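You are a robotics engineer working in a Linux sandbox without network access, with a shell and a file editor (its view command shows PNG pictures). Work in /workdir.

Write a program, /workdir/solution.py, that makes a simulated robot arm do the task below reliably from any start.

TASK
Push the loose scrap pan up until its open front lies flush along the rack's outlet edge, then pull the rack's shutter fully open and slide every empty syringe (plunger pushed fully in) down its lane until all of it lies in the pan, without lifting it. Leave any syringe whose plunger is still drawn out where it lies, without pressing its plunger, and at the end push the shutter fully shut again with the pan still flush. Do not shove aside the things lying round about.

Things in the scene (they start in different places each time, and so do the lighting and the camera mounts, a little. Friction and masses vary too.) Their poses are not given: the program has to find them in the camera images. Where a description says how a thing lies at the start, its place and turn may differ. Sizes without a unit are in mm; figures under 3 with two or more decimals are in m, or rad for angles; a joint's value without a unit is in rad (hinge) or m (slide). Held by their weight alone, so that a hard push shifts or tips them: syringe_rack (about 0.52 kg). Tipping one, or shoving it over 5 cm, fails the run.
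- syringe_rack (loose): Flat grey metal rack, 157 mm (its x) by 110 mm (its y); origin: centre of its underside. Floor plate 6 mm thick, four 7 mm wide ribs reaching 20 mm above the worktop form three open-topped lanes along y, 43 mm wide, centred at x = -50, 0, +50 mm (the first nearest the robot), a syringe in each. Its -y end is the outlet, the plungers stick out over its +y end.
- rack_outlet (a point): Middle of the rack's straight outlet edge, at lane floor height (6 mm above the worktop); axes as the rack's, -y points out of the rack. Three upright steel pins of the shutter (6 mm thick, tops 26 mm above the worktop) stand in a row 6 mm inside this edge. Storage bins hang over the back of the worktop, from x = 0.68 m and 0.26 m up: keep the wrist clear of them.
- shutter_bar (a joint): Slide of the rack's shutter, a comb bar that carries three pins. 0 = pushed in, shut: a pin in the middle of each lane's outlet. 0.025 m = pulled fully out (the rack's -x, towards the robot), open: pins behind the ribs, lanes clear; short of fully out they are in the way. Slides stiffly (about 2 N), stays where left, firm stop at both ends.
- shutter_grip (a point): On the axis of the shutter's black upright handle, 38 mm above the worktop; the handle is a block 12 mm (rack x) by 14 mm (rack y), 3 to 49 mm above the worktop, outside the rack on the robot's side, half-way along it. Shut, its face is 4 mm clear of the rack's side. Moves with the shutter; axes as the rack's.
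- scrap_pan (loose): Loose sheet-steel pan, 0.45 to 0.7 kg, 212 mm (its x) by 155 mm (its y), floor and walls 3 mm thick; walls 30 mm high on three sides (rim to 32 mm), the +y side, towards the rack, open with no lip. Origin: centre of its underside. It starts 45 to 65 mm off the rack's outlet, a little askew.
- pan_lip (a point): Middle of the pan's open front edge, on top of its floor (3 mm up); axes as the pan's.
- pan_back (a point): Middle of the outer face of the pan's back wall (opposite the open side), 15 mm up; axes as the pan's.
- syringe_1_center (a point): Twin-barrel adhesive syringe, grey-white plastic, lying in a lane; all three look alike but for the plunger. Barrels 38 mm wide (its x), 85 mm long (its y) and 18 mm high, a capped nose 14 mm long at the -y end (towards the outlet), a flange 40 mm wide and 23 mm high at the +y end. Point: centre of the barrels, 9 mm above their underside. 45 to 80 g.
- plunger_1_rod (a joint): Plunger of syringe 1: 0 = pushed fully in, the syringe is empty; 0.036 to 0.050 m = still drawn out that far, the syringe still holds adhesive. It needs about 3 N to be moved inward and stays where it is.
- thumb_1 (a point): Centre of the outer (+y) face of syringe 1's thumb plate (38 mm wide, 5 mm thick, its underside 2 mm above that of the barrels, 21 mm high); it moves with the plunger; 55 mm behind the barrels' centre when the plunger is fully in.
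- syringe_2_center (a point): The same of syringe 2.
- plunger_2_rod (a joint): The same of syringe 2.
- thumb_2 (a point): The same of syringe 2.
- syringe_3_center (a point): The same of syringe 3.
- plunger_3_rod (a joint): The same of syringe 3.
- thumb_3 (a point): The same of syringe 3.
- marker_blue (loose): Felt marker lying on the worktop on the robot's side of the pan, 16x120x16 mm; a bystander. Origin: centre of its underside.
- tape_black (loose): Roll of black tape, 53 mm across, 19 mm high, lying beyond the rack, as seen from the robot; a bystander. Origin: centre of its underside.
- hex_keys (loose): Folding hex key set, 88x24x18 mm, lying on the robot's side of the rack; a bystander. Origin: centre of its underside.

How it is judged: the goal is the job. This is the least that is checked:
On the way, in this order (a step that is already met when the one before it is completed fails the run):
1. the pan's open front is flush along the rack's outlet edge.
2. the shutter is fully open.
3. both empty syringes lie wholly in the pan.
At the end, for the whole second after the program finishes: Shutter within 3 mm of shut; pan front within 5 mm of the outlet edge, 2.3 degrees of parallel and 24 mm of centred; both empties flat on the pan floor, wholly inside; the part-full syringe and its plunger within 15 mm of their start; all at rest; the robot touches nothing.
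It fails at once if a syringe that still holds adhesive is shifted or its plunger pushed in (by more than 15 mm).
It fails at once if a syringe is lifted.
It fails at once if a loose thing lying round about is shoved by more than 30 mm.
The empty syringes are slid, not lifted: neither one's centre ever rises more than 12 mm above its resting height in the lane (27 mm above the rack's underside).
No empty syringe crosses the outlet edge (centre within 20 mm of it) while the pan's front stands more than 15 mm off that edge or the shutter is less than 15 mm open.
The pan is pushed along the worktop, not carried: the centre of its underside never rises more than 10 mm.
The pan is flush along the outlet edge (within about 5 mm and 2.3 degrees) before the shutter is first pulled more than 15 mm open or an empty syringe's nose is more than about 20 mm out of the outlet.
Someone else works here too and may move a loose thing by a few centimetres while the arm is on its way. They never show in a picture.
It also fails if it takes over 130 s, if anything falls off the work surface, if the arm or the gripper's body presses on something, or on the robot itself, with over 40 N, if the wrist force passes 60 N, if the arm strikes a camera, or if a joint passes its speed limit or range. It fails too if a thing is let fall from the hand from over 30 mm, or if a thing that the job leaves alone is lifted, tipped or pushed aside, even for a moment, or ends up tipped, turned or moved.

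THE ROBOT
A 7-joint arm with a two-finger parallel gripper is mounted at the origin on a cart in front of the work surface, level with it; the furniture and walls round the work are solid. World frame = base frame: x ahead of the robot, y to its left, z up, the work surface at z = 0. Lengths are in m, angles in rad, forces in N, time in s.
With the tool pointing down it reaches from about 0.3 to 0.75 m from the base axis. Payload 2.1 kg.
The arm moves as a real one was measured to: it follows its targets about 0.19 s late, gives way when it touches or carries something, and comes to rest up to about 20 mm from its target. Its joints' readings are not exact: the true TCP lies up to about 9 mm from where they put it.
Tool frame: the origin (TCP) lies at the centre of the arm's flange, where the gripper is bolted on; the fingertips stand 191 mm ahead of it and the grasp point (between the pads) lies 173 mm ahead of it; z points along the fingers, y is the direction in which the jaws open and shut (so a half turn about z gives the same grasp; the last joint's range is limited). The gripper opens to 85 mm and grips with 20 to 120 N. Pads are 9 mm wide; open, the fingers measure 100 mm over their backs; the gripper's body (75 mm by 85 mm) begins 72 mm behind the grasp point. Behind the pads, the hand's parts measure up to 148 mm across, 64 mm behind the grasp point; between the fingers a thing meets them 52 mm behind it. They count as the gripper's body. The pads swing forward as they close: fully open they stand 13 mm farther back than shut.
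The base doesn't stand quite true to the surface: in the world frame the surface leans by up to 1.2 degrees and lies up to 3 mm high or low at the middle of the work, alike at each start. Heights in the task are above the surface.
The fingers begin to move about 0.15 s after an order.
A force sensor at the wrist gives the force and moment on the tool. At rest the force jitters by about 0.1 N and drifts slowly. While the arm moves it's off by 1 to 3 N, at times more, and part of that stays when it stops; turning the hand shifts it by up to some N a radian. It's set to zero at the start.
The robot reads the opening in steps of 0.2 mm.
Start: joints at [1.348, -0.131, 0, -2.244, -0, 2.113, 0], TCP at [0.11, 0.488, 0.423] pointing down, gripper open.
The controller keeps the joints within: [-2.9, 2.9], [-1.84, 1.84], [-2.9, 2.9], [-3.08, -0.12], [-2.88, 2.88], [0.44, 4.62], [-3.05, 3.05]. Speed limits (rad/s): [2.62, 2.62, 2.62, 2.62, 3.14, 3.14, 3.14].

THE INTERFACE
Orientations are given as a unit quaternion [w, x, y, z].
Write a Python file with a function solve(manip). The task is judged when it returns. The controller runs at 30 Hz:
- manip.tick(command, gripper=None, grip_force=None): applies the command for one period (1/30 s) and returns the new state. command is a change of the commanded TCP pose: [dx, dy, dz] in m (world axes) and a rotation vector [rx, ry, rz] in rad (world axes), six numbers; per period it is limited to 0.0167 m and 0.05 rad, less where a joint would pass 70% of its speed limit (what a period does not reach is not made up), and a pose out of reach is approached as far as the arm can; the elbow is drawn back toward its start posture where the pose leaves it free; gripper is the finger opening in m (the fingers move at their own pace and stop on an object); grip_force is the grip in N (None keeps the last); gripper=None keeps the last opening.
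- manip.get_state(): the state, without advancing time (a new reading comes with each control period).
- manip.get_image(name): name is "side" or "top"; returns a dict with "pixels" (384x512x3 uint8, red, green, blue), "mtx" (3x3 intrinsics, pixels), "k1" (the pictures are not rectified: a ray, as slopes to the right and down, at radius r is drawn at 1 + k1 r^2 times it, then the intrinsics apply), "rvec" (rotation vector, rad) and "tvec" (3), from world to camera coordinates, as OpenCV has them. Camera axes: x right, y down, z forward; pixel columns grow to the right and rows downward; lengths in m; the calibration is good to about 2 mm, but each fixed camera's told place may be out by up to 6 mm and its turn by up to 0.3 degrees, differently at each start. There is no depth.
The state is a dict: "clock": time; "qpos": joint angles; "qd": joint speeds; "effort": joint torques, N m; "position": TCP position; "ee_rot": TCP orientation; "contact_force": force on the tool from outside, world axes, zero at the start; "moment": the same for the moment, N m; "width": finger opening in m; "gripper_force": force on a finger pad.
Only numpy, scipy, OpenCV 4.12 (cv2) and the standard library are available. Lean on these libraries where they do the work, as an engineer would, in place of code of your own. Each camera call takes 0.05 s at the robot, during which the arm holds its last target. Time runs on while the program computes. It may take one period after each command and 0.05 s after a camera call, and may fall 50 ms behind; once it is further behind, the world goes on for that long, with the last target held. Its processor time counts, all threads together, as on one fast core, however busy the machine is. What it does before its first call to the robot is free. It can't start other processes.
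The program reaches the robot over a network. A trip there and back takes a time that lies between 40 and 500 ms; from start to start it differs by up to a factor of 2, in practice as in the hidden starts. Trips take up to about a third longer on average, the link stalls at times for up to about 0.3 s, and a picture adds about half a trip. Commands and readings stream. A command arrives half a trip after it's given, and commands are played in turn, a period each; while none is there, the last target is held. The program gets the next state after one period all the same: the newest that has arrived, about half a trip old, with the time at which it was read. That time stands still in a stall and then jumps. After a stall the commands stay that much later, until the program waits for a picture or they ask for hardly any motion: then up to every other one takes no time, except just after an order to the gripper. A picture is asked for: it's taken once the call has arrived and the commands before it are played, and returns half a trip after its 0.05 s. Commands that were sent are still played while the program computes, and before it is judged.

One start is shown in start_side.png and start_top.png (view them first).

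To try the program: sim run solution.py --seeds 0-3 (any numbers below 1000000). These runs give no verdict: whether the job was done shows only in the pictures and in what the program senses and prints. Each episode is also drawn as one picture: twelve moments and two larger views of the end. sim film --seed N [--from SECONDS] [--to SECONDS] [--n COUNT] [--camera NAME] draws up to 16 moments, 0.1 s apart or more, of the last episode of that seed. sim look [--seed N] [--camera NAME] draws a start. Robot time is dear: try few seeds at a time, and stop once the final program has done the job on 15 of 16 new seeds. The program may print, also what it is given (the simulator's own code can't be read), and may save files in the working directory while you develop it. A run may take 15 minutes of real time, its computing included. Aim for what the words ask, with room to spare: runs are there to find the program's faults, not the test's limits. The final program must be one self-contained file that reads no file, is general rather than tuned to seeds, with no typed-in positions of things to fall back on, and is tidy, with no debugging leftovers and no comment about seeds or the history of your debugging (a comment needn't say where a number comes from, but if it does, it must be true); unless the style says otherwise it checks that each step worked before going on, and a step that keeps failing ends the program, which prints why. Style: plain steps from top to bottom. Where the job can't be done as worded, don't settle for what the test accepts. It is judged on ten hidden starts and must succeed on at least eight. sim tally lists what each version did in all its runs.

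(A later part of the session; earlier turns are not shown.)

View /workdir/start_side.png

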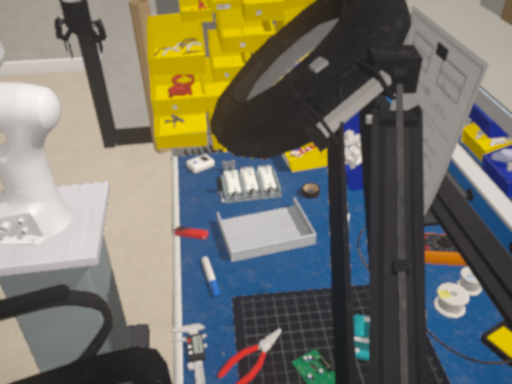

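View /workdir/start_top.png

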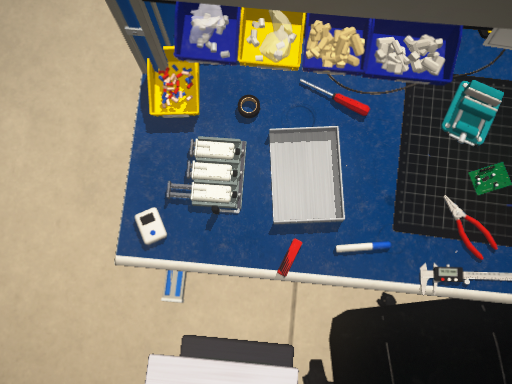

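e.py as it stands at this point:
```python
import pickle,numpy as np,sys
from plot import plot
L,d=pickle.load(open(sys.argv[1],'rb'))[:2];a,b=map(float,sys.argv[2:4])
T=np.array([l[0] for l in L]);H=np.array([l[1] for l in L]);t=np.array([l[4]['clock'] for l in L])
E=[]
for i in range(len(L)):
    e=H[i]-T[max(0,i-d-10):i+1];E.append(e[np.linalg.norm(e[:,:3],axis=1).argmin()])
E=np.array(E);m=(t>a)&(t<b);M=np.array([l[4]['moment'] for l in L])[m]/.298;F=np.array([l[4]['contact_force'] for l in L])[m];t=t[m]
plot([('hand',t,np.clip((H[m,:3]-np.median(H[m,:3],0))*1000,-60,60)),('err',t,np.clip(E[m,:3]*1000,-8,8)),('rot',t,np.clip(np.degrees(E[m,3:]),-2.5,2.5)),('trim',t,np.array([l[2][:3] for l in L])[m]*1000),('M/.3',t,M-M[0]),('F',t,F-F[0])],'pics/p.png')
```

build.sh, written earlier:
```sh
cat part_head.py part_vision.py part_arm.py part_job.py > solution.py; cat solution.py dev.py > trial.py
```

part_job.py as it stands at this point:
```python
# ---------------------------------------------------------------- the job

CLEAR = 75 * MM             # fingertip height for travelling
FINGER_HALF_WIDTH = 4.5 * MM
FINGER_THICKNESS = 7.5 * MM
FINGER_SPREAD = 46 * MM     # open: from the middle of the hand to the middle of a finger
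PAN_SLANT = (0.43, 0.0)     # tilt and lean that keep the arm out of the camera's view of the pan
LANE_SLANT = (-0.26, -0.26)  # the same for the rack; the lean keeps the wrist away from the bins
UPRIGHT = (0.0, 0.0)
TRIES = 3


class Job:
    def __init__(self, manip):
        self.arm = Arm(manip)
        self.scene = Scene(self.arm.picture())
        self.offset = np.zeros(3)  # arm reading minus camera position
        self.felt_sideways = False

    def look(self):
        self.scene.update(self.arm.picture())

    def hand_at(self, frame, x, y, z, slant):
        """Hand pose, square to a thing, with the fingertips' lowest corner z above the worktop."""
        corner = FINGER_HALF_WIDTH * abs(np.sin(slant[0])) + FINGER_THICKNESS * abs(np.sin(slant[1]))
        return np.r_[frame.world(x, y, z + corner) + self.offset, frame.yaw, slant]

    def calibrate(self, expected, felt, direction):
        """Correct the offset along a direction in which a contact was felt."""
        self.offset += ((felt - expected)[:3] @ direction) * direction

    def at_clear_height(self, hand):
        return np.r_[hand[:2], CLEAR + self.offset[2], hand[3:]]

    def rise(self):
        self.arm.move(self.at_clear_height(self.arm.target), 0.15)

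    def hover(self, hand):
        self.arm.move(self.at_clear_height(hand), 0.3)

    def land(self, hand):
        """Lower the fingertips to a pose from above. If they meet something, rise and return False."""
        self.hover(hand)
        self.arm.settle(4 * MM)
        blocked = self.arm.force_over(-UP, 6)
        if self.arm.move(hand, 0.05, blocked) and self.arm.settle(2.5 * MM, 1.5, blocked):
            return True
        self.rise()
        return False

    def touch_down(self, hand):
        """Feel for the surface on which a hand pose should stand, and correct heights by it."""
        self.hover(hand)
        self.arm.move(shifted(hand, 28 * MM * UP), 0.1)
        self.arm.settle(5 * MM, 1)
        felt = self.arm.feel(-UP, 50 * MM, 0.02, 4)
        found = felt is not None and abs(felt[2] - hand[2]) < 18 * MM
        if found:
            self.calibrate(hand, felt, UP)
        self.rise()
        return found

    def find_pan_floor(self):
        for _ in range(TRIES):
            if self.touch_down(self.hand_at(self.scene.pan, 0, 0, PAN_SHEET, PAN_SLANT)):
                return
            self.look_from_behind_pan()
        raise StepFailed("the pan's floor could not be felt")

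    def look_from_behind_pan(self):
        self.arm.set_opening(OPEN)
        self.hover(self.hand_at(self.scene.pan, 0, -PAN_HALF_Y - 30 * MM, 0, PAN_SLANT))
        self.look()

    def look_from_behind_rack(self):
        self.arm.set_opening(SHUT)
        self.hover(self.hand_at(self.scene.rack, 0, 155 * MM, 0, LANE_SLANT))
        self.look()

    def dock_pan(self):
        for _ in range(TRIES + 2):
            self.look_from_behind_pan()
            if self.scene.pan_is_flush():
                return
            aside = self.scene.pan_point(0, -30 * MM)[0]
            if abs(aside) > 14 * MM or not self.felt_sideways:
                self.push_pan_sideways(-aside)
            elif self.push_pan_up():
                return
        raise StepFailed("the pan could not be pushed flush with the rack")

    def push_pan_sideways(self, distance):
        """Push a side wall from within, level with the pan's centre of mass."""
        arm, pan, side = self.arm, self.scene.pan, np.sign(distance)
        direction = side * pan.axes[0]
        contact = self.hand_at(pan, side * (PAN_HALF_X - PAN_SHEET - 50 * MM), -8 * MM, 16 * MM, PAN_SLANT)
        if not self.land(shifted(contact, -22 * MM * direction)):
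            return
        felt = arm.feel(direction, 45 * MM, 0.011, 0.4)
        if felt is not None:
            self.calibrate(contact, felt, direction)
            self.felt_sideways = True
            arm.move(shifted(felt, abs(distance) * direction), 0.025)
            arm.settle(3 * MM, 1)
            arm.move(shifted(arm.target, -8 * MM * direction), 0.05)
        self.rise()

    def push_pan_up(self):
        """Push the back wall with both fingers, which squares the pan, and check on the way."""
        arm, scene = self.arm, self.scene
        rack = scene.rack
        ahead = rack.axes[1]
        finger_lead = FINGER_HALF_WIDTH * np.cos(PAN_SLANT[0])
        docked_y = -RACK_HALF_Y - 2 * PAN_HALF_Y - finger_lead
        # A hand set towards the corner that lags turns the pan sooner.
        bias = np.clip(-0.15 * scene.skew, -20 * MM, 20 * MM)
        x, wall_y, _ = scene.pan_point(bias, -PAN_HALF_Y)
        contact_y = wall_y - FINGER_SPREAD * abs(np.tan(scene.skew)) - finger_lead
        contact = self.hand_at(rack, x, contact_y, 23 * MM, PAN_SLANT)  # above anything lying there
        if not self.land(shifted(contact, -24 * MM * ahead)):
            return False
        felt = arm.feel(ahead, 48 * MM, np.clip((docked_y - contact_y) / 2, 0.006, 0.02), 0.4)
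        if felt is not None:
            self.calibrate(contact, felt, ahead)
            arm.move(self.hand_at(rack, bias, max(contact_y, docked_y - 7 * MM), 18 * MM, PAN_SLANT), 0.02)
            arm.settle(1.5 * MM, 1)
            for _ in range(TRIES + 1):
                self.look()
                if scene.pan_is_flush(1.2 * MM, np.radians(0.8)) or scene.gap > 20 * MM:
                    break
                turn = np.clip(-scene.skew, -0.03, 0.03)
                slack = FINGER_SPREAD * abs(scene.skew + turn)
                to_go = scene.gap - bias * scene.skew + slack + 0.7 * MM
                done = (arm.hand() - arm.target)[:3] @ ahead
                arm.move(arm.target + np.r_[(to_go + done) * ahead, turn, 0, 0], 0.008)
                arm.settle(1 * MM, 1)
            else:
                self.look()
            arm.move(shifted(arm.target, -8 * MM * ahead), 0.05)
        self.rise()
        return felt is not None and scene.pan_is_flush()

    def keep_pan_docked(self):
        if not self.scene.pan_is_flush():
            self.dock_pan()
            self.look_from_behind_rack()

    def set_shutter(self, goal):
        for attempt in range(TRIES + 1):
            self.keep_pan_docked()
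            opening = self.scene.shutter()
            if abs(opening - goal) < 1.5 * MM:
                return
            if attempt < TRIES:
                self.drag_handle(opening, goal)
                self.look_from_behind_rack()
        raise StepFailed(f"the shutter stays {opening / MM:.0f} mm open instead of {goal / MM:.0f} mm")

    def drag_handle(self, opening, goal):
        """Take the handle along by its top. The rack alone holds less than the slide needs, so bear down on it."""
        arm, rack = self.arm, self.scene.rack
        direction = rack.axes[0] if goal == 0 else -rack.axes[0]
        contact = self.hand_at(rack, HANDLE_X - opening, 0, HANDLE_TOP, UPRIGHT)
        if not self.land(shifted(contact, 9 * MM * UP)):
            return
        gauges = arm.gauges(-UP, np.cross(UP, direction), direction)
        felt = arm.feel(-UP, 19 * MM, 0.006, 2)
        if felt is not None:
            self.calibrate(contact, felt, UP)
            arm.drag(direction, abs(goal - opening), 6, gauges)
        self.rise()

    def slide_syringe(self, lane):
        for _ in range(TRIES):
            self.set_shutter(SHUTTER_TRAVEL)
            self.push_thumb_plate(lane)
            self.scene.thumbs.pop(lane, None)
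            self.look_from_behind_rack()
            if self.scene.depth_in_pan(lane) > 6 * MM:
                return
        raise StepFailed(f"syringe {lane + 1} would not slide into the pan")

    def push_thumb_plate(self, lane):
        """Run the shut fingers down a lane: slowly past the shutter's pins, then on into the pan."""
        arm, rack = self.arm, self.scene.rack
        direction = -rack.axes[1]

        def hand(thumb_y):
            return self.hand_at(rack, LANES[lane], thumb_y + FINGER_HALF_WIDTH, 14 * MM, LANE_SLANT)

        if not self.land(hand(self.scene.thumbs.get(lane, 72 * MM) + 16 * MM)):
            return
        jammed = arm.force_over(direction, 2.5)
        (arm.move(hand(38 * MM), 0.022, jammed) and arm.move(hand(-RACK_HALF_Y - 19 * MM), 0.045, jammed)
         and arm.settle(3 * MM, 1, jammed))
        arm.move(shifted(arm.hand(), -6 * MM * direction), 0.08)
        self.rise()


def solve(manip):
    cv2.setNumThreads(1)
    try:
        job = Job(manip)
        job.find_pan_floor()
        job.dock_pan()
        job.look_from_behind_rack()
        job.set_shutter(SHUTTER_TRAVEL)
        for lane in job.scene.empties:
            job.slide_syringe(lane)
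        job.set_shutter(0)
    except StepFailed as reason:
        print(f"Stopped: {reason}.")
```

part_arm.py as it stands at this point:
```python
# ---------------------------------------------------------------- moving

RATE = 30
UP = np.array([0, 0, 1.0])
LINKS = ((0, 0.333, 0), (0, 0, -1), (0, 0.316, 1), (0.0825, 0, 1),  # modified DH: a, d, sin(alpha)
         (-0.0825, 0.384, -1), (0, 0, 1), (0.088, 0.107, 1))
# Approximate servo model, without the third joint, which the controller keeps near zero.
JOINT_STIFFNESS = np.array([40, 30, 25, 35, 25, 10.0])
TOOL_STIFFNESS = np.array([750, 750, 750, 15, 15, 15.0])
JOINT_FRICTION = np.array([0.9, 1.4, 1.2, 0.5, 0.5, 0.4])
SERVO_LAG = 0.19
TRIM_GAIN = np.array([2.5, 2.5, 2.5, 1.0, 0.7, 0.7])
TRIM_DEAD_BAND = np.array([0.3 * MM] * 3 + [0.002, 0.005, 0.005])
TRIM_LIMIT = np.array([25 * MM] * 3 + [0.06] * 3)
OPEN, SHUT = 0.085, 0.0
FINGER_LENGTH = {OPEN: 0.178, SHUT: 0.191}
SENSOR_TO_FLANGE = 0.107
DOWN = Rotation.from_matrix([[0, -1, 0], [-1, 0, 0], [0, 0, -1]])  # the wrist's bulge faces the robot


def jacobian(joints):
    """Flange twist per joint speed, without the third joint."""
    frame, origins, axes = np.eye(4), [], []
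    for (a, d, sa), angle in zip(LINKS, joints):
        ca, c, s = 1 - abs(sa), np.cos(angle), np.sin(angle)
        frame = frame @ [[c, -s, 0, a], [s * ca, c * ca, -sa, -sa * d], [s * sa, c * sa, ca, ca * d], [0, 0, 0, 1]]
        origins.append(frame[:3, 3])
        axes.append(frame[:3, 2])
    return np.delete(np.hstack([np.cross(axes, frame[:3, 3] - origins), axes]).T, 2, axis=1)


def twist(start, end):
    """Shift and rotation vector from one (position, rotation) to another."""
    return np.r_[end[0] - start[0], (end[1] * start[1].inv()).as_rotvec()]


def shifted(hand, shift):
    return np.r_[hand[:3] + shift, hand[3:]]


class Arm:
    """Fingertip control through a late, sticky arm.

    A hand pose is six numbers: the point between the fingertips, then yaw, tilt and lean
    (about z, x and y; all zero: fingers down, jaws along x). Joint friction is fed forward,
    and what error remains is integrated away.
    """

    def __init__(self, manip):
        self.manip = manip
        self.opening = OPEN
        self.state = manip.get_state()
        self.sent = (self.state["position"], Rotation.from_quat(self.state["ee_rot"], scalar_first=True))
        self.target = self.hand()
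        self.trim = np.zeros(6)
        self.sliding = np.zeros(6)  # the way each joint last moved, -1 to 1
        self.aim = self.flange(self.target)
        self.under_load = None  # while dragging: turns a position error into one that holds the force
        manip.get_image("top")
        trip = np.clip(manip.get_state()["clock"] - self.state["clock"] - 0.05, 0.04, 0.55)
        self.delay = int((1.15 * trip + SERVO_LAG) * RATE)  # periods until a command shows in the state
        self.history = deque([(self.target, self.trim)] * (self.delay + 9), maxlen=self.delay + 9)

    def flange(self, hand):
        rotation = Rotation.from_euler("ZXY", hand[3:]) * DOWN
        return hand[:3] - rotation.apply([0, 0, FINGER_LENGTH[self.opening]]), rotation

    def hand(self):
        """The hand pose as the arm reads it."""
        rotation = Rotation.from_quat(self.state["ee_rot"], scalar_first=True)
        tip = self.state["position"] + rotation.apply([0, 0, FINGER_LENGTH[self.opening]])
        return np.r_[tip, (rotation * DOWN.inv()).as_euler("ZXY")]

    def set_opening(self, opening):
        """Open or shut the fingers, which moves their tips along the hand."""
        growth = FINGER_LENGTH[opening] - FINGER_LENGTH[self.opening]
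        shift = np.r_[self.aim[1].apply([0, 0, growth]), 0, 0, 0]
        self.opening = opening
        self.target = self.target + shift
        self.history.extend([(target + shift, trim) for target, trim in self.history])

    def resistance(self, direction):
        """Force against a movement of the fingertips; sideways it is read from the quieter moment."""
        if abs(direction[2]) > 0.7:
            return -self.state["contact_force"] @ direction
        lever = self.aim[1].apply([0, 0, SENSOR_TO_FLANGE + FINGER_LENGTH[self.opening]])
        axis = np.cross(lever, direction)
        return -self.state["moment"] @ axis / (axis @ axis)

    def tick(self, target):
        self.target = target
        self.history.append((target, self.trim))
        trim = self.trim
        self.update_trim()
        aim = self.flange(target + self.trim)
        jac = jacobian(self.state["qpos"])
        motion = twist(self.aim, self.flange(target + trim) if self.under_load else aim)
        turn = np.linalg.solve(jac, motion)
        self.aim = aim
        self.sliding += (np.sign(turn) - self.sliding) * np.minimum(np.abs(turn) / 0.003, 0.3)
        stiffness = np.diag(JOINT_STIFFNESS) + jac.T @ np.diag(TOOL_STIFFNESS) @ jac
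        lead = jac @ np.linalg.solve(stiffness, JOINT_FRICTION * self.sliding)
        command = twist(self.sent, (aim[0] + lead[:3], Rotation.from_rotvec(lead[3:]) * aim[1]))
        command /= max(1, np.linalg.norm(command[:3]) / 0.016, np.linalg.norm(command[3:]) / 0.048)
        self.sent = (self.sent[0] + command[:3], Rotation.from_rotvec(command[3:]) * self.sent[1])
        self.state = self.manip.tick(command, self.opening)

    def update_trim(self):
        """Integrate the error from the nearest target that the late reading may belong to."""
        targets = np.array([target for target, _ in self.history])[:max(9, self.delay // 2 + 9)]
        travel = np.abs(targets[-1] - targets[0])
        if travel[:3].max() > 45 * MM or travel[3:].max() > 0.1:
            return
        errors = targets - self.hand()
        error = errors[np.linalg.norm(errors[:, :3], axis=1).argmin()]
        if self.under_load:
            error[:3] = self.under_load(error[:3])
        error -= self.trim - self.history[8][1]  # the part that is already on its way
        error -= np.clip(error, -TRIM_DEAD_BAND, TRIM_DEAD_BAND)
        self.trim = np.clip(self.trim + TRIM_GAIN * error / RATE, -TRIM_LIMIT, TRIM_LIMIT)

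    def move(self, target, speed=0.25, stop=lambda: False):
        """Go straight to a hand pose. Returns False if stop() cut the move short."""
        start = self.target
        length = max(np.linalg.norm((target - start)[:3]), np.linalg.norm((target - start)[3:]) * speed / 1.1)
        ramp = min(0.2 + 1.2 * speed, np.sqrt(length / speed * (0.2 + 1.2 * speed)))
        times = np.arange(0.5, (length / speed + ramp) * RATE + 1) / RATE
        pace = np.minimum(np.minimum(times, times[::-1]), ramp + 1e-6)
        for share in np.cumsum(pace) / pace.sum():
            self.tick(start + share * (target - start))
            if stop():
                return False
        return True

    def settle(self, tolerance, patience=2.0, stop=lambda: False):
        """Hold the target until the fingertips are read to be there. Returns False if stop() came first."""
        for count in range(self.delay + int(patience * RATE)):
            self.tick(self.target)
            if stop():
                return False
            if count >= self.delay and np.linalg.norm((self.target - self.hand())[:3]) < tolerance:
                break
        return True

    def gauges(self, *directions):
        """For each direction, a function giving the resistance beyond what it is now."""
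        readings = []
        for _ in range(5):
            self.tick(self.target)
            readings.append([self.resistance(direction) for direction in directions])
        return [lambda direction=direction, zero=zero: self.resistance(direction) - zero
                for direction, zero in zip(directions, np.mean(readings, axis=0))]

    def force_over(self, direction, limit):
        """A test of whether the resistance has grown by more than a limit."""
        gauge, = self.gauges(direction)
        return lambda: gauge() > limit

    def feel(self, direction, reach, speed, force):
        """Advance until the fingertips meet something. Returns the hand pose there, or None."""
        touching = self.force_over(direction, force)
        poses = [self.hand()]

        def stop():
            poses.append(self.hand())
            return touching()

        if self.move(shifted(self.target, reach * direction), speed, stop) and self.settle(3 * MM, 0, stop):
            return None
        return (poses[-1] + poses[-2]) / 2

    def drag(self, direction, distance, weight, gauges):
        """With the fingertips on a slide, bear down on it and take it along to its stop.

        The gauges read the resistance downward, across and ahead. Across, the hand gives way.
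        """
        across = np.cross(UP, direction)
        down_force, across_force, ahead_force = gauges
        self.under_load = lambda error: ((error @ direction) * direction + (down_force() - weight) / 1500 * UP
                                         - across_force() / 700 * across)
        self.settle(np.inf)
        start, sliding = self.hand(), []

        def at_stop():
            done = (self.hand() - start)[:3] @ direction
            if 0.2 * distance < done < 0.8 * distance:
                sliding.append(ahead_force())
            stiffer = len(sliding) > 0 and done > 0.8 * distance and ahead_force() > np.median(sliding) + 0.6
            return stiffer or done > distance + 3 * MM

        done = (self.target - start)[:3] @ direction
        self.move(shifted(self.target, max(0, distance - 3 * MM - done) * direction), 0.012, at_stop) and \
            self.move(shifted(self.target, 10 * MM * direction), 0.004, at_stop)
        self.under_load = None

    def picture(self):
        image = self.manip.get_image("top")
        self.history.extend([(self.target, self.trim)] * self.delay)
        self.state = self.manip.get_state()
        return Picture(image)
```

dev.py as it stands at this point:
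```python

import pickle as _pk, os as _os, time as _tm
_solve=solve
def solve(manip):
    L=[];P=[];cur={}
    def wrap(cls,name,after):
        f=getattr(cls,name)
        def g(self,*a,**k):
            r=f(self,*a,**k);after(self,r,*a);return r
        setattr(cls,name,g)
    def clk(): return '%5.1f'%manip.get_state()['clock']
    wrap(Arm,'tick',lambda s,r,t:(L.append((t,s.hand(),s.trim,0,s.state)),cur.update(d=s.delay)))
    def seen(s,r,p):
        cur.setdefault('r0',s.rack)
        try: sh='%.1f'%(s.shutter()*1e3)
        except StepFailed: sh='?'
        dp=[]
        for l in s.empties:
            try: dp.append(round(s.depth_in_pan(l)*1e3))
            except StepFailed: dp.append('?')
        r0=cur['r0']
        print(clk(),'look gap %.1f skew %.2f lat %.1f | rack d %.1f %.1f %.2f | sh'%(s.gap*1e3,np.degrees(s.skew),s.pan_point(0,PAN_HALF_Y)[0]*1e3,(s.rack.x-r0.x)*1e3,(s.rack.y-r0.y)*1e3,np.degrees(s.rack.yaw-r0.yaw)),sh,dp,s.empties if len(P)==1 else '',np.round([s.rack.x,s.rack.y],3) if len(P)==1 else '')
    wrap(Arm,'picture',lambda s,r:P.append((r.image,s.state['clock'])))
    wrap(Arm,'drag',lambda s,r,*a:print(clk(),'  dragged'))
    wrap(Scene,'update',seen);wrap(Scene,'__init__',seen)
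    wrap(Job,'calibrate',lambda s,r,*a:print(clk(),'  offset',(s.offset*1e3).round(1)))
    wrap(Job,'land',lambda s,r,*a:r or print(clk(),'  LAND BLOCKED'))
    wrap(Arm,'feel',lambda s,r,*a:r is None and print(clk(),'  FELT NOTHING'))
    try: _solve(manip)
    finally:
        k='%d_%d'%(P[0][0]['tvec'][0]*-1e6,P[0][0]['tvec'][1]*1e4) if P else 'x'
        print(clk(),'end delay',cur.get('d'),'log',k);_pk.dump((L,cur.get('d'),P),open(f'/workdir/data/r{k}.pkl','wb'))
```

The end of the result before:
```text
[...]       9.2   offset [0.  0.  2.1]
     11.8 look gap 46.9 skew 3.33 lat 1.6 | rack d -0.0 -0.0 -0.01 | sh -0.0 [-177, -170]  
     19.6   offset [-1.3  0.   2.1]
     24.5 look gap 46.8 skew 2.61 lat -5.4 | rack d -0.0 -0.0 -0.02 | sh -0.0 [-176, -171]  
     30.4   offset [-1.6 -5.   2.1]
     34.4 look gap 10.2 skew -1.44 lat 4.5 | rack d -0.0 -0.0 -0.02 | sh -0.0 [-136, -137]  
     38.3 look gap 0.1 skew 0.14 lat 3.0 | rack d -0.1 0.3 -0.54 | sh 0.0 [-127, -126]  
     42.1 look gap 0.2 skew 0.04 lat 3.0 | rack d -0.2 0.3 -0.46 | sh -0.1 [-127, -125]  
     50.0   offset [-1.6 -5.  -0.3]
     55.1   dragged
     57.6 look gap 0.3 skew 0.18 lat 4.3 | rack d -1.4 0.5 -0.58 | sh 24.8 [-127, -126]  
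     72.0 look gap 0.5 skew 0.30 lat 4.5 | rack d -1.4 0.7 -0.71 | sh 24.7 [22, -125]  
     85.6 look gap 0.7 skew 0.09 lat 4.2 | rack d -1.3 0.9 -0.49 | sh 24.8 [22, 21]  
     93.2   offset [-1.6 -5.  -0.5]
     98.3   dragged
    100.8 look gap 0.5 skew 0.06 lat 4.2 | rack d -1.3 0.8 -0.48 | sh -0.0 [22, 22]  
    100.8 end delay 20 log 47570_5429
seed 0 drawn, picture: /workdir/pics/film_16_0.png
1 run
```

```bash
cd /workdir; python3 e.py data/r47570_5429.pkl 46 72; cp pics/p.png pics/p1.png; python3 e.py data/r47570_5429.pkl 74 100
```

View /workdir/pics/p1.png

View /workdir/pics/p.png

View /workdir/pics/film_16_0.png

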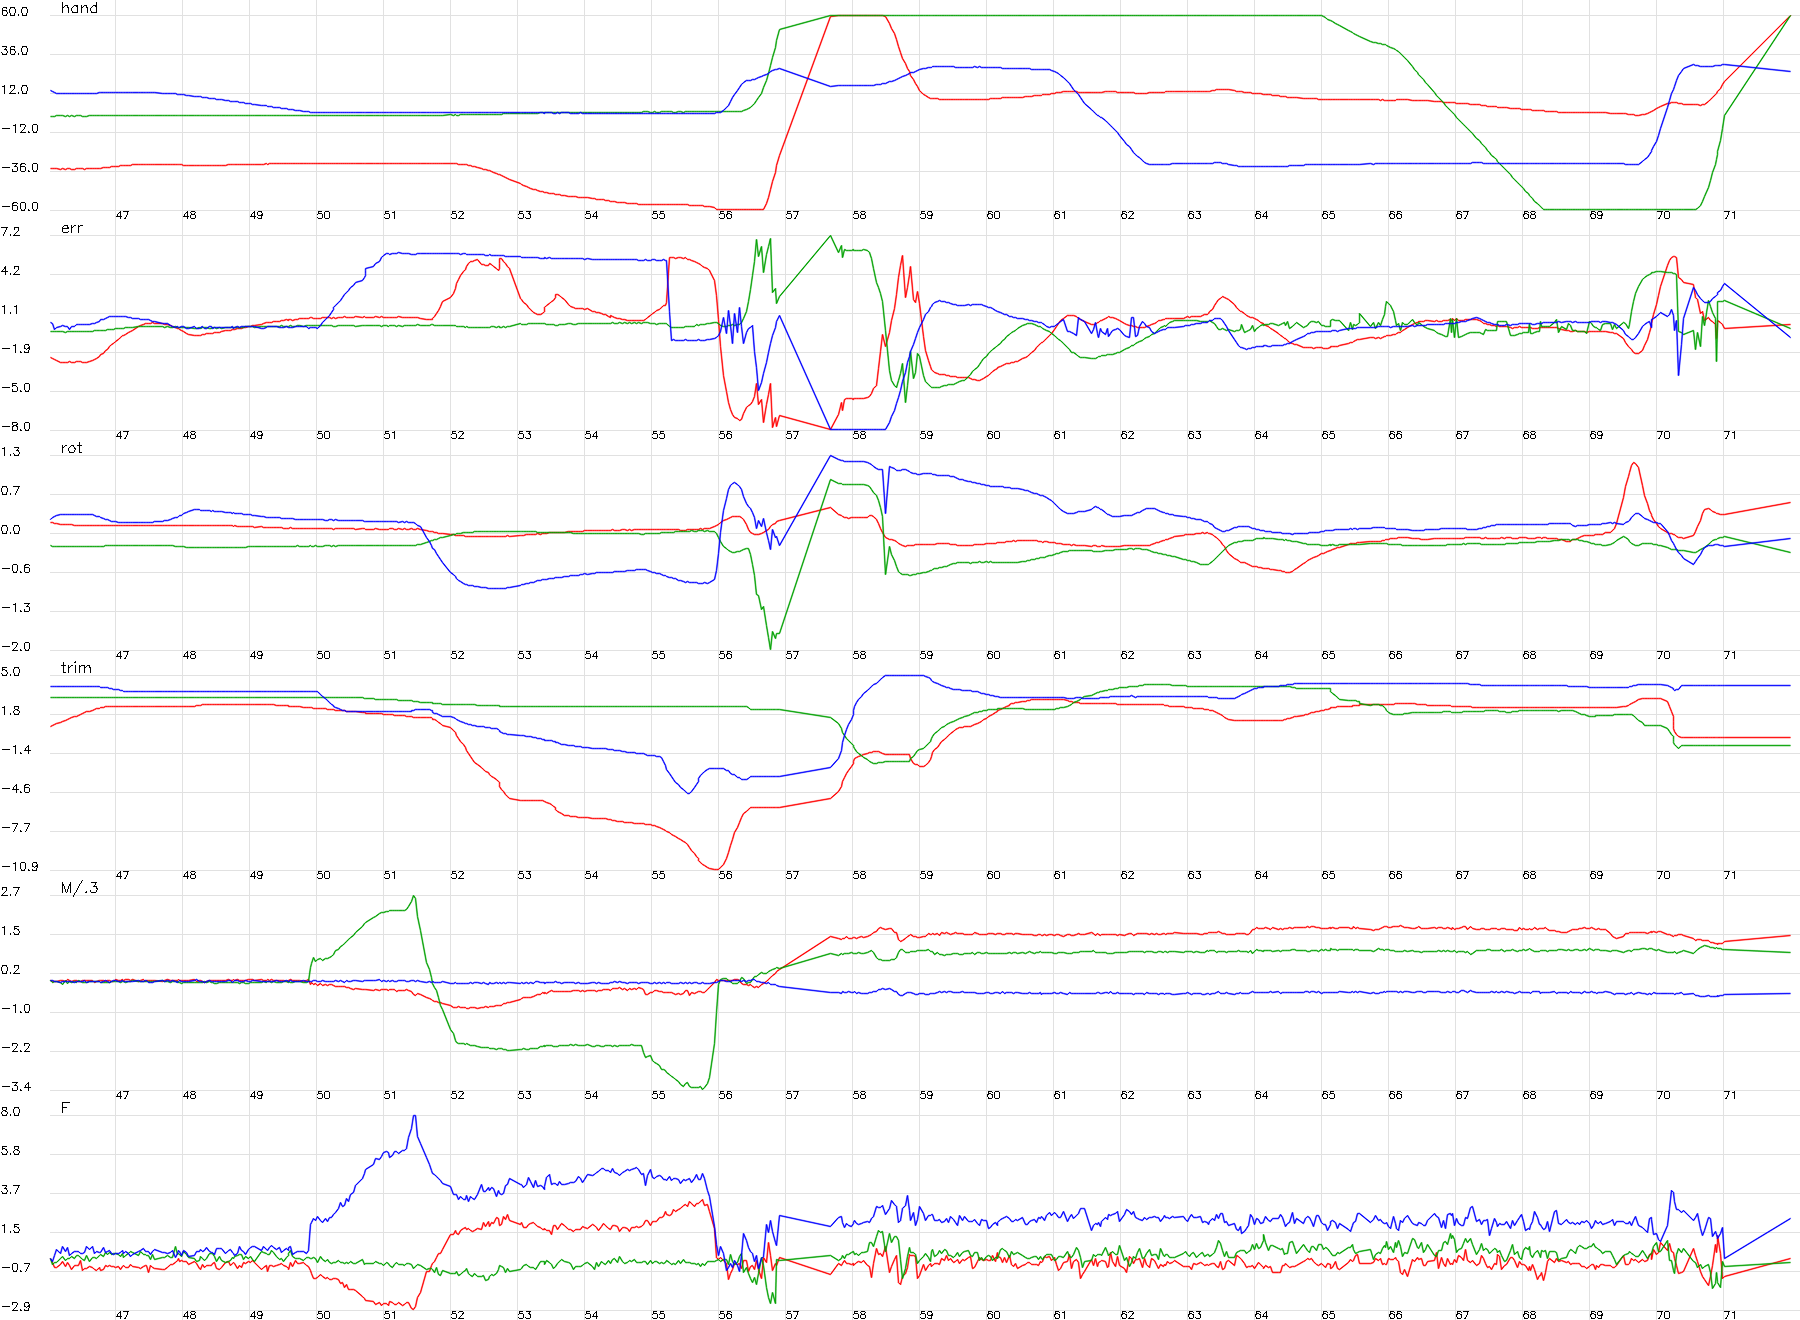

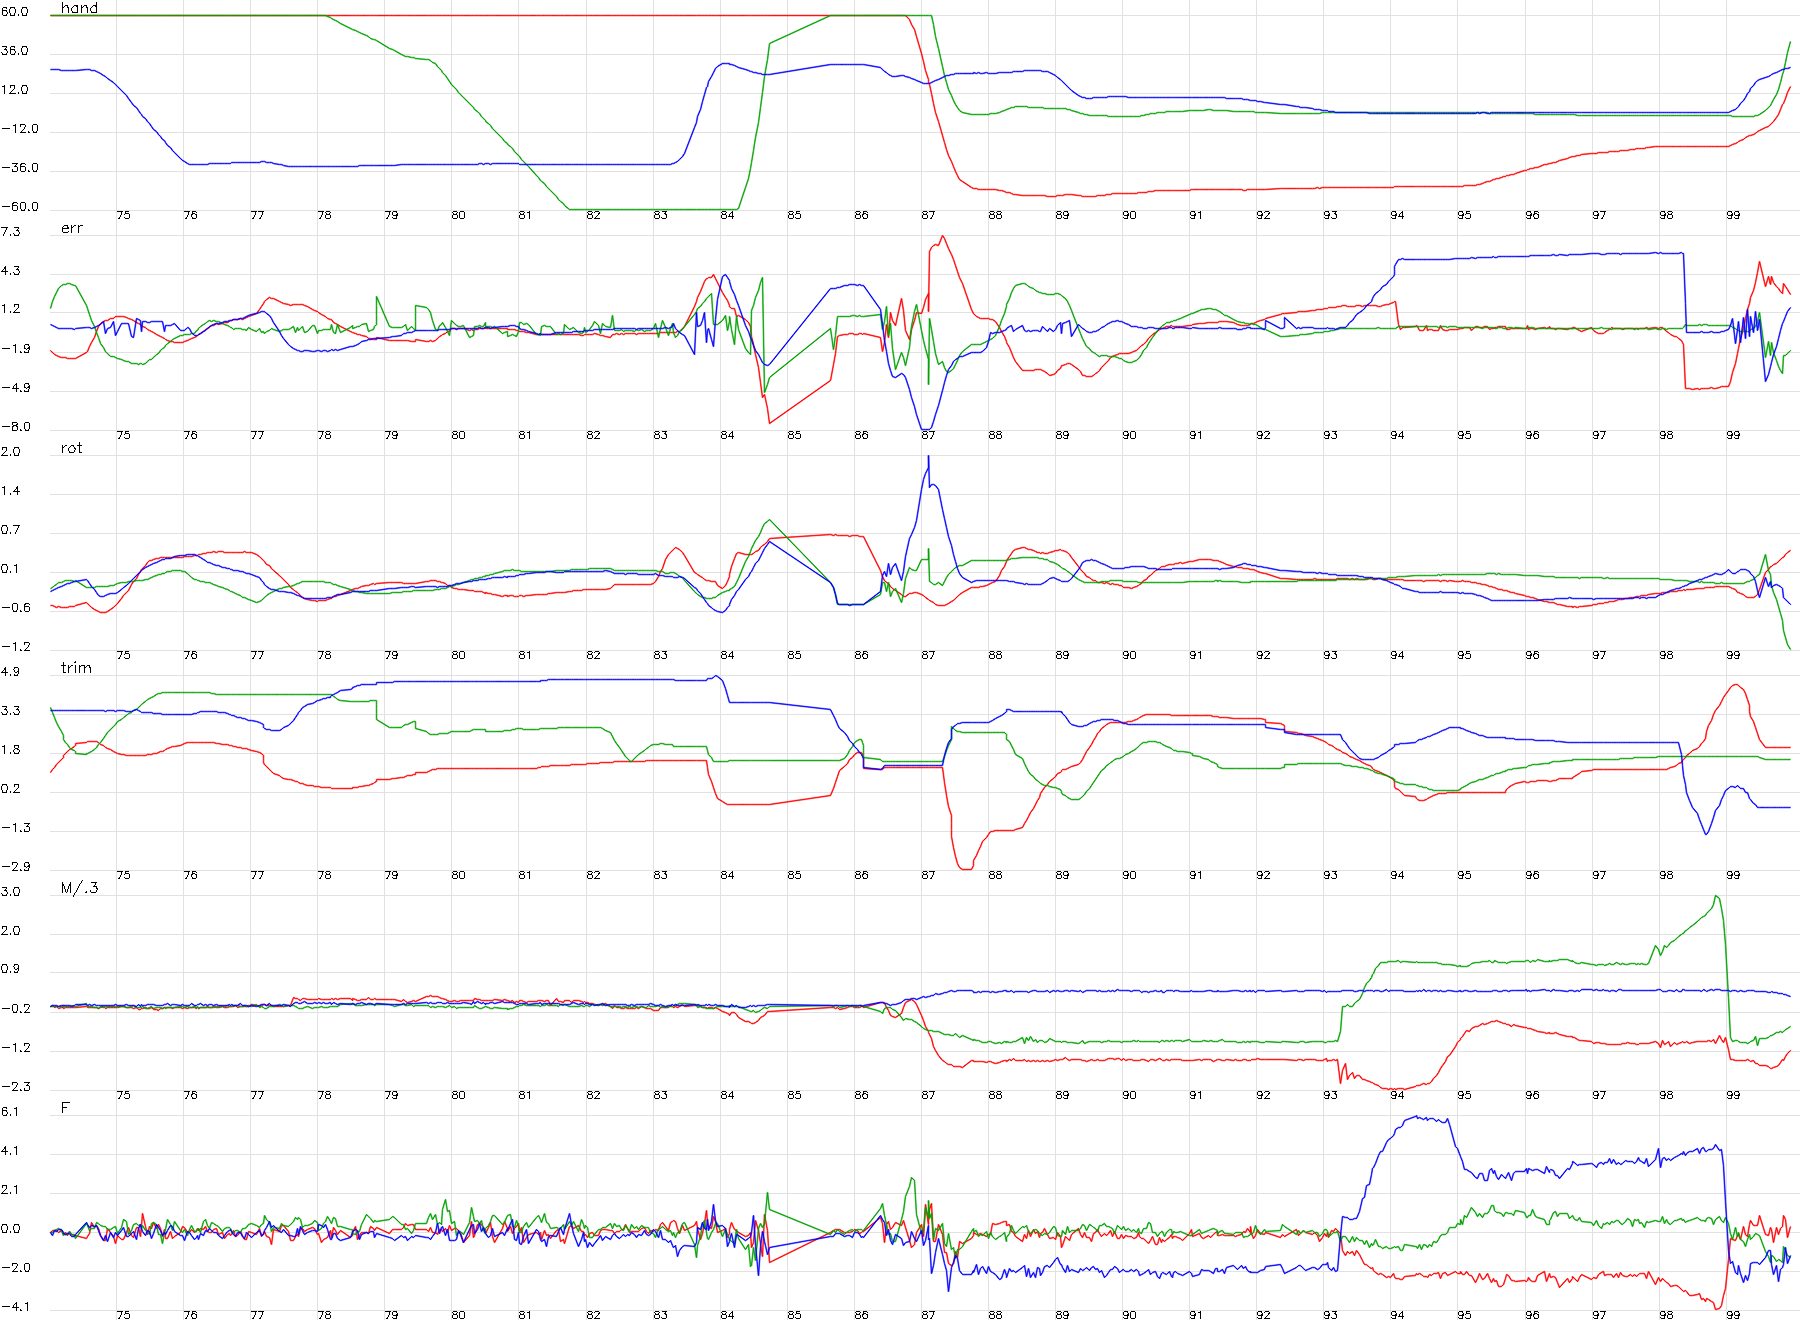

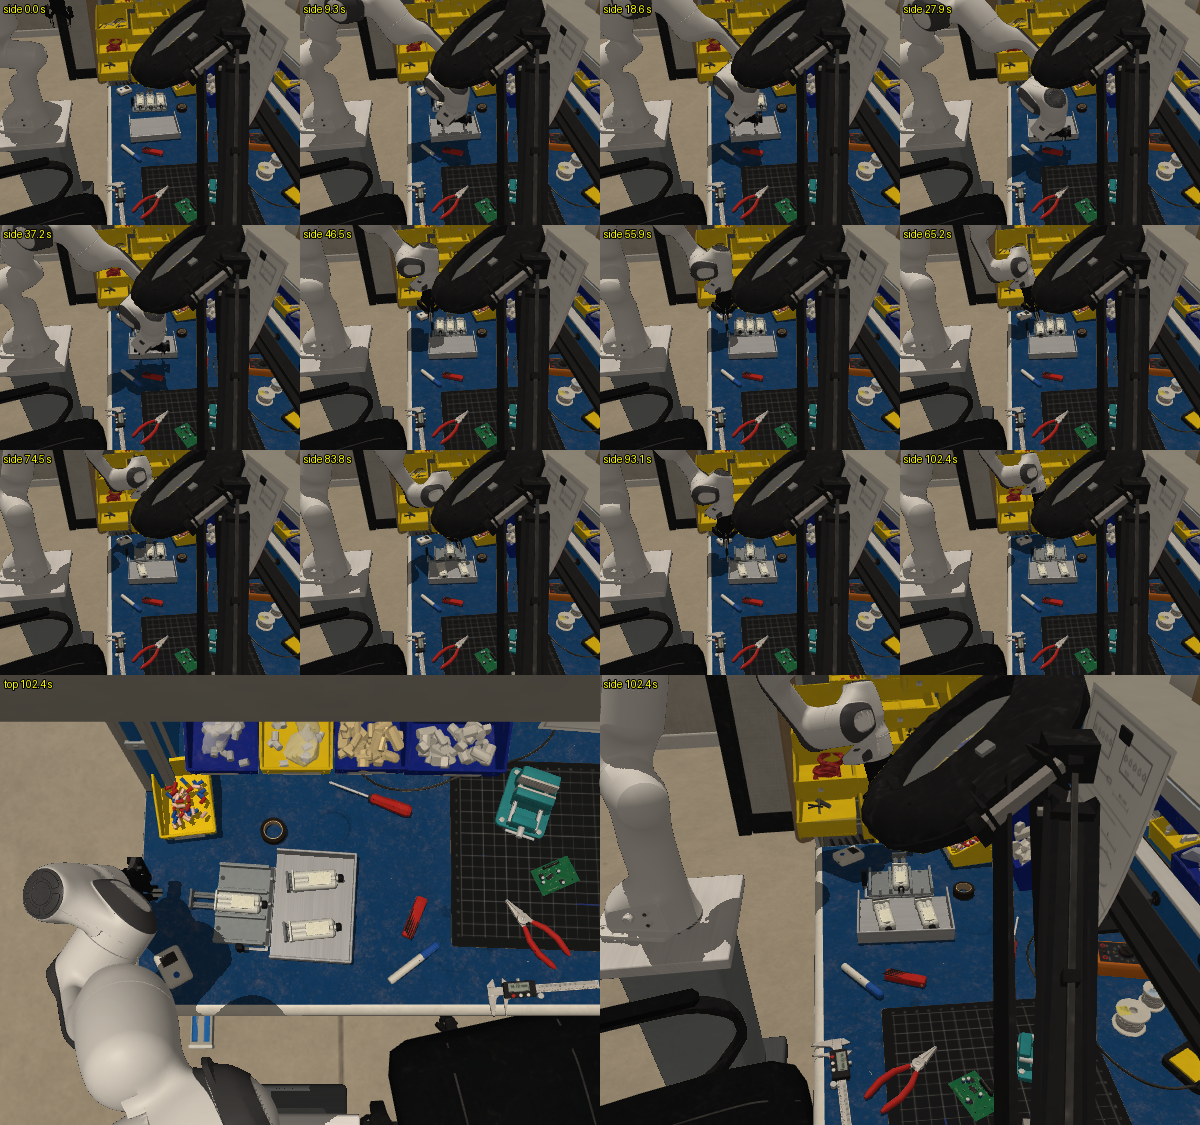

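```bash
cd /workdir; python3 - <<'E'
s=open('part_arm.py').read()
s=s.replace('''    def __init__(self, manip):
        self.manip = manip
        self.opening''','''    def __init__(self, manip, trip):
        self.manip = manip
        self.opening''')
s=s.replace('''        manip.get_image("top")
        trip = np.clip(manip.get_state()["clock"] - self.state["clock"] - 0.05, 0.04, 0.55)
''','')
s=s.replace("(down_force() - weight) / 1500","(down_force() - weight) / 800")
s=s.replace('''        self.settle(np.inf)
        start, sliding''','''        self.settle(np.inf)
        start, sliding''')
s=s.replace('''    def drag(self, direction, distance, weight, gauges):''','''    def drag(self, direction, distance, weight, gauges):''')
s=s.replace('''        across = np.cross(UP, direction)
''','''        across, free_trim = np.cross(UP, direction), self.trim
''')
s=s.replace('''        self.under_load = None

    def picture''','''        self.under_load = None
        self.hold_at(self.hand(), free_trim)

    def hold_at(self, hand, trim):
        """Drop the load that has built up against something."""
        self.target, self.trim = hand, trim
        self.history.extend([(hand, trim)] * self.history.maxlen)

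    def picture''')
open('part_arm.py','w').write(s)

s=open('part_job.py').read()
a=s.index('    def touch_down');b=s.index('    def look_from_behind_pan')
s=s[:a]+s[b:]
s=s.replace('''        self.arm = Arm(manip)
        self.scene = Scene(self.arm.picture())
''','''        asked = manip.get_state()["clock"]
        picture = Picture(manip.get_image("top"))
        self.arm = Arm(manip, trip=np.clip(manip.get_state()["clock"] - asked - 0.05, 0.04, 0.55))
        self.scene = Scene(picture)
''')
a=s.index('    def dock_pan');b=s.index('    def keep_pan_docked')
s=s[:a]+'''    def dock_pan(self):
        self.look_from_behind_pan()
        for _ in range(2 * TRIES):
            aside = self.scene.pan_point(0, -30 * MM)[0]
            if abs(aside) > 14 * MM or not self.calibrated:
                self.push_pan_sideways(-aside)
            elif self.push_pan_up():
                return
            else:
                self.look_from_behind_pan()
        raise StepFailed("the pan could not be pushed flush with the rack")

    def push_pan_sideways(self, distance):
        """Feel for the pan's floor, then push a side wall from within, level with the centre of mass."""
        arm, scene = self.arm, self.scene
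        side = np.copysign(1, distance)
        direction = side * scene.pan.axes[0]

        def hand(from_wall, z):
            x = side * (PAN_HALF_X - PAN_SHEET - OPEN / 2 - FINGER_THICKNESS - from_wall)
            return self.hand_at(scene.pan, x, -8 * MM, z, PAN_SLANT)

        before, pushed_to = self.offset.copy(), None
        if self.land(hand(20 * MM, 24 * MM), 5 * MM) and self.touch(hand(20 * MM, PAN_SHEET), -UP, 40 * MM, 0.018, 3):
            arm.move(hand(20 * MM, 17 * MM), 0.08)
            arm.settle(4 * MM, 1)
            if self.touch(hand(0, 17 * MM), direction, 42 * MM, 0.012, LIGHT_TOUCH):
                to_go = (hand(-abs(distance), 17 * MM) - arm.target)[:3] @ direction
                arm.move(shifted(arm.target, max(to_go, 0) * direction), 0.025)
                arm.settle(np.inf)
                pushed_to = arm.hand()
                arm.move(shifted(pushed_to, -8 * MM * direction), 0.05)
        self.rise()
        self.look_from_behind_pan()
        # The wall must now stand where the finger left it; if not, someone moved the pan meanwhile.
        if pushed_to is not None and abs((pushed_to - hand(0, 17 * MM))[:3] @ direction) < 5 * MM:
            self.calibrated = True
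        else:
            self.offset[:2] = before[:2]

    def push_pan_up(self):
        """Push the back wall with both fingers, which squares the pan, and check on the way."""
        arm, scene = self.arm, self.scene
        ahead = scene.rack.axes[1]
        lead = FINGER_HALF_WIDTH * np.cos(PAN_SLANT[0])
        # A hand set towards the corner that lags turns the pan sooner.
        bias = np.clip(-0.15 * scene.skew, -20 * MM, 20 * MM)

        def at_wall(z, turn=0.0):
            x, y, _ = scene.pan_point(bias, -PAN_HALF_Y)
            return self.hand_at(scene.rack, x, y - FINGER_SPREAD * abs(np.tan(scene.skew - turn)) - lead, z, PAN_SLANT)

        def docked(short, z=18 * MM):
            return self.hand_at(scene.rack, bias, -RACK_HALF_Y - 2 * PAN_HALF_Y - lead - short, z, PAN_SLANT)

        contact = at_wall(23 * MM)  # above anything that may lie behind the pan
        if not self.land(shifted(contact, -24 * MM * ahead)):
            return False
        farthest = docked(3 * MM)
        felt = arm.feel(ahead, 44 * MM, np.clip((docked(0) - contact)[:3] @ ahead / 2, 0.006, 0.02), LIGHT_TOUCH)
        if felt is not None:
            short = np.clip(7 * MM - (felt - contact)[:3] @ ahead, 3 * MM, None)
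            arm.move(docked(min(short, (docked(0) - felt)[:3] @ ahead)), 0.022)
            arm.settle(2 * MM, 0.7)
            self.look()
            for _ in range(TRIES + 1):
                contact = at_wall(0, arm.target[3] - scene.rack.yaw)
                if abs((arm.hand() - contact)[:3] @ ahead + self.offset @ ahead) > 25 * MM:
                    break
                self.calibrate(contact, arm.hand(), ahead)
                if scene.pan_is_flush(1 * MM, np.radians(0.8)):
                    break
                turn = np.clip(-scene.skew, -0.03, 0.03)
                to_go = (docked(-0.8 * MM) - arm.target)[:3] @ ahead
                arm.move(arm.target + np.r_[to_go * ahead, turn, 0, 0], 0.009)
                arm.settle(1 * MM, 0.7)
                self.look()
            arm.move(shifted(arm.target, -8 * MM * ahead), 0.05)
        self.rise()
        return felt is not None and scene.pan_is_flush()

'''.replace("        farthest = docked(3 * MM)\n","")+s[b:]
s=s.replace("self.felt_sideways = False","self.calibrated = False")
s=s.replace('''    def at_clear_height''','''    def touch(self, expected, direction, reach, speed, force):
        """Feel for a surface and correct the offset by where it was. Returns whether it was felt."""
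        felt = self.arm.feel(direction, reach, speed, force)
        if felt is not None:
            self.calibrate(expected, felt, direction)
        return felt is not None

    def at_clear_height''')
s=s.replace("def land(self, hand):","def land(self, hand, tolerance=2.5 * MM):").replace("self.arm.settle(4 * MM)\n","self.arm.settle(2 * tolerance, 1.5)\n").replace("self.arm.settle(2.5 * MM, 1.5, blocked)","self.arm.settle(tolerance, 1.5, blocked)")
s=s.replace('''        felt = arm.feel(-UP, 19 * MM, 0.006, 2)
        if felt is not None:
            self.calibrate(contact, felt, UP)
''','''        if self.touch(contact, -UP, 19 * MM, 0.007, 2):
''')
s=s.replace("        job.find_pan_floor()\n","").replace("TRIES = 3","LIGHT_TOUCH = 0.4\nTRIES = 3").replace("-RACK_HALF_Y - 19 * MM","-RACK_HALF_Y - 17 * MM")
open('part_job.py','w').write(s)
s=open('dev.py').read()
s=s.replace("wrap(Arm,'picture',lambda s,r:P.append((r.image,s.state['clock'])))","wrap(Picture,'__init__',lambda s,r,im:P.append((im,manip.get_state()['clock'])))")
open('dev.py','w').write(s)
E
sh build.sh; sim run trial.py --seeds 1-4
```

```text
seed 1: ran (84.54 s, 1.6 s of it while the program computed)
  peaks (forces smoothed over 0.04 s; joint_speed as a share of its limit): {'wrist_N': 7.84, 'joint_speed': 0.62}
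  printed:
      0.5 look gap 56.1 skew -1.07 lat -0.1 | rack d 0.0 0.0 0.00 | sh 0.0 [-177, -184] [0, 1] [0.545 0.038]
      4.7 look gap 56.2 skew -1.08 lat -0.1 | rack d -0.0 -0.0 -0.01 | sh -0.0 [-177, -184]  
      9.8   offset [0.  0.  3.2]
     14.5   offset [5.9 0.4 3.2]
     17.8 look gap 56.0 skew -1.05 lat 5.0 | rack d -0.0 -0.0 -0.01 | sh -0.0 [-177, -184]  
     25.6 look gap 9.0 skew -0.83 lat 0.7 | rack d -0.0 -0.0 -0.02 | sh -0.0 [-130, -137]  
     25.6   offset [  6.9 -11.1   3.2]
     28.6 look gap -0.3 skew 0.39 lat 0.2 | rack d -0.1 0.4 -0.64 | sh -0.1 [-123, -127]  
     28.6   offset [  6.9 -11.3   3.2]
     32.1 look gap -0.5 skew 0.38 lat 0.2 | rack d -0.1 0.4 -0.64 | sh -0.1 [-123, -127]  
     38.8   offset [  6.9 -11.3   0.2]
     43.4   dragged
     45.7 look gap -0.4 skew 0.43 lat 1.5 | rack d -1.3 0.3 -0.71 | sh 25.1 [-123, -127]  
     58.1 look gap -0.6 skew 0.29 lat 1.3 | rack d -1.3 0.2 -0.57 | sh 25.2 [17, -127]  
     70.3 look gap -0.4 skew 0.27 lat 1.3 | rack d -1.3 0.3 -0.55 | sh 25.2 [17, 20]  
     76.4   offset [  6.9 -11.3  -0.1]
     80.7   dragged
     83.0 look gap -0.4 skew 0.27 lat 0.9 | rack d -0.9 0.4 -0.53 | sh -0.1 [17, 20]  
     83.0 end delay 13 log 57261_5121
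seed 2: ran (84.33 s, 1.19 s of it while the program computed)
  peaks (forces smoothed over 0.04 s; joint_speed as a share of its limit): {'wrist_N': 8.64, 'joint_speed': 0.57}
  printed:
      0.4 look gap 51.2 skew -6.02 lat 11.1 | rack d 0.0 0.0 0.00 | sh 0.0 [-172, -177] [0, 1] [0.576 0.053]
      4.5 look gap 50.9 skew -5.93 lat 11.1 | rack d -0.0 -0.0 -0.05 | sh -0.1 [-172, -177]  
      9.7   offset [0.  0.  2.7]
     14.2   offset [-2.2  0.3  2.7]
     17.4 look gap 51.1 skew -5.81 lat 6.5 | rack d -0.0 -0.0 -0.05 | sh -0.0 [-172, -177]  
     25.8 look gap 7.4 skew -0.50 lat -0.4 | rack d -0.0 -0.0 -0.04 | sh -0.0 [-133, -133]  
     25.8   offset [-2.5 -5.   2.7]
     28.7 look gap 0.8 skew -0.07 lat 1.2 | rack d -0.0 -0.0 -0.22 | sh -0.2 [-127, -127]  
     28.7   offset [-2.5 -5.1  2.7]
     32.4 look gap 1.1 skew -0.37 lat 1.1 | rack d -0.1 -0.0 -0.02 | sh -0.3 [-127, -127]  
     39.0   offset [-2.5 -5.1  0.4]
     43.5   dragged
     45.9 look gap 1.2 skew -0.53 lat 1.3 | rack d -0.4 0.1 0.16 | sh 24.9 [-127, -126]  
     58.2 look gap 1.3 skew -0.37 lat 1.5 | rack d -0.5 0.2 -0.01 | sh 24.8 [16, -126]  
     70.3 look gap 1.4 skew -0.39 lat 1.5 | rack d -0.5 0.3 0.01 | sh 24.8 [16, 18]  
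     76.5   offset [-2.5 -5.1 -0. ]
     80.7   dragged
     82.8 look gap 1.4 skew -0.40 lat 1.5 | rack d -0.5 0.3 0.01 | sh -0.5 [16, 18]  
     82.8 end delay 13 log 46323_5292
seed 3: ran (88.0 s, 1.57 s of it while the program computed)
  peaks (forces smoothed over 0.04 s; joint_speed as a share of its limit): {'wrist_N': 8.04, 'joint_speed': 0.64}
  printed:
      0.6 look gap 57.3 skew -4.44 lat 1.0 | rack d 0.0 0.0 0.00 | sh 0.0 [-176, -183] [0, 1] [ 0.544 -0.034]
      5.0 look gap 56.9 skew -4.64 lat 1.1 | rack d 0.0 -0.0 0.02 | sh -0.0 [-176, -183]  
     10.1   offset [0.  0.  4.1]
     14.5   offset [ 0.2 -0.   4.1]
     18.0 look gap 57.5 skew -4.27 lat 6.7 | rack d -0.0 -0.0 0.02 | sh -0.0 [-177, -184]  
     27.0 look gap 7.9 skew -0.84 lat 1.0 | rack d 0.0 -0.0 0.02 | sh -0.0 [-130, -134]  
     27.0   offset [0.2 0.7 4.1]
     29.9 look gap 0.3 skew 0.24 lat 0.9 | rack d -0.0 0.3 -0.41 | sh -0.1 [-123, -125]  
     29.9   offset [0.2 0.7 4.1]
     33.6 look gap 0.3 skew 0.23 lat 0.9 | rack d -0.0 0.5 -0.41 | sh -0.1 [-124, -125]  
     40.7   offset [0.2 0.7 0.8]
     45.3   dragged
     47.6 look gap 0.4 skew 0.21 lat 1.4 | rack d -0.6 0.5 -0.36 | sh 24.7 [-124, -125]  
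     60.3 look gap 0.4 skew 0.25 lat 1.5 | rack d -0.6 0.5 -0.41 | sh 24.7 [17, -125]  
     72.7 look gap 0.5 skew 0.28 lat 1.5 | rack d -0.6 0.6 -0.43 | sh 24.7 [17, 19]  
     79.4   offset [0.2 0.7 0.4]
     84.1   dragged
     86.4 look gap 0.5 skew 0.22 lat 0.7 | rack d 0.2 0.6 -0.40 | sh -0.1 [17, 19]  
     86.4 end delay 14 log 55674_5265
seed 4: ran (89.5 s, 1.48 s of it while the program computed)
  peaks (forces smoothed over 0.04 s; joint_speed as a share of its limit): {'wrist_N': 8.09, 'joint_speed': 0.56}
  printed:
      0.5 look gap 57.1 skew -4.32 lat 9.6 | rack d 0.0 0.0 0.00 | sh 0.0 [-184, -189] [1, 2] [0.564 0.002]
      5.1 look gap 57.3 skew -4.26 lat 8.9 | rack d -0.0 0.0 0.01 | sh -0.0 [-184, -189]  
     10.4   offset [0.  0.  2.7]
     13.9   offset [10.2 -1.3  2.7]
     17.2 look gap 57.1 skew -4.24 lat 6.1 | rack d -0.0 0.0 0.02 | sh -0.0 [-184, -189]  
     26.3 look gap 8.7 skew -1.15 lat 1.9 | rack d -0.0 0.0 0.02 | sh -0.0 [-136, -138]  
     26.3   offset [10.  -4.9  2.7]
     29.3 look gap -0.8 skew -0.20 lat 3.0 | rack d -0.0 0.4 -0.38 | sh -0.1 [-127, -127]  
     29.3   offset [10.  -5.   2.7]
     33.1 look gap -1.0 skew -0.11 lat 2.9 | rack d -0.0 0.4 -0.37 | sh -0.1 [-127, -127]  
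     40.6   offset [10.  -5.   0.8]
     45.4   dragged
     47.8 look gap -1.1 skew -0.17 lat 2.9 | rack d -0.0 0.4 -0.36 | sh 24.4 [-127, -127]  
     61.0 look gap -1.3 skew -0.16 lat 2.9 | rack d -0.0 0.2 -0.37 | sh 24.4 [21, -127]  
     73.6 look gap -1.3 skew -0.15 lat 2.9 | rack d -0.0 0.2 -0.38 | sh 24.4 [21, 19]  
     80.9   offset [10.  -5.   0.4]
     85.6   dragged
     88.0 look gap -1.3 skew -0.11 lat 2.9 | rack d -0.0 0.2 -0.38 | sh -0.2 [21, 19]  
     88.0 end delay 15 log 31628_5488
seed 1 drawn, picture: /workdir/pics/film_20_1.png
seed 2 drawn, picture: /workdir/pics/film_20_2.png
seed 3 drawn, picture: /workdir/pics/film_20_3.png
seed 4 drawn, picture: /workdir/pics/film_20_4.png
4 run
```

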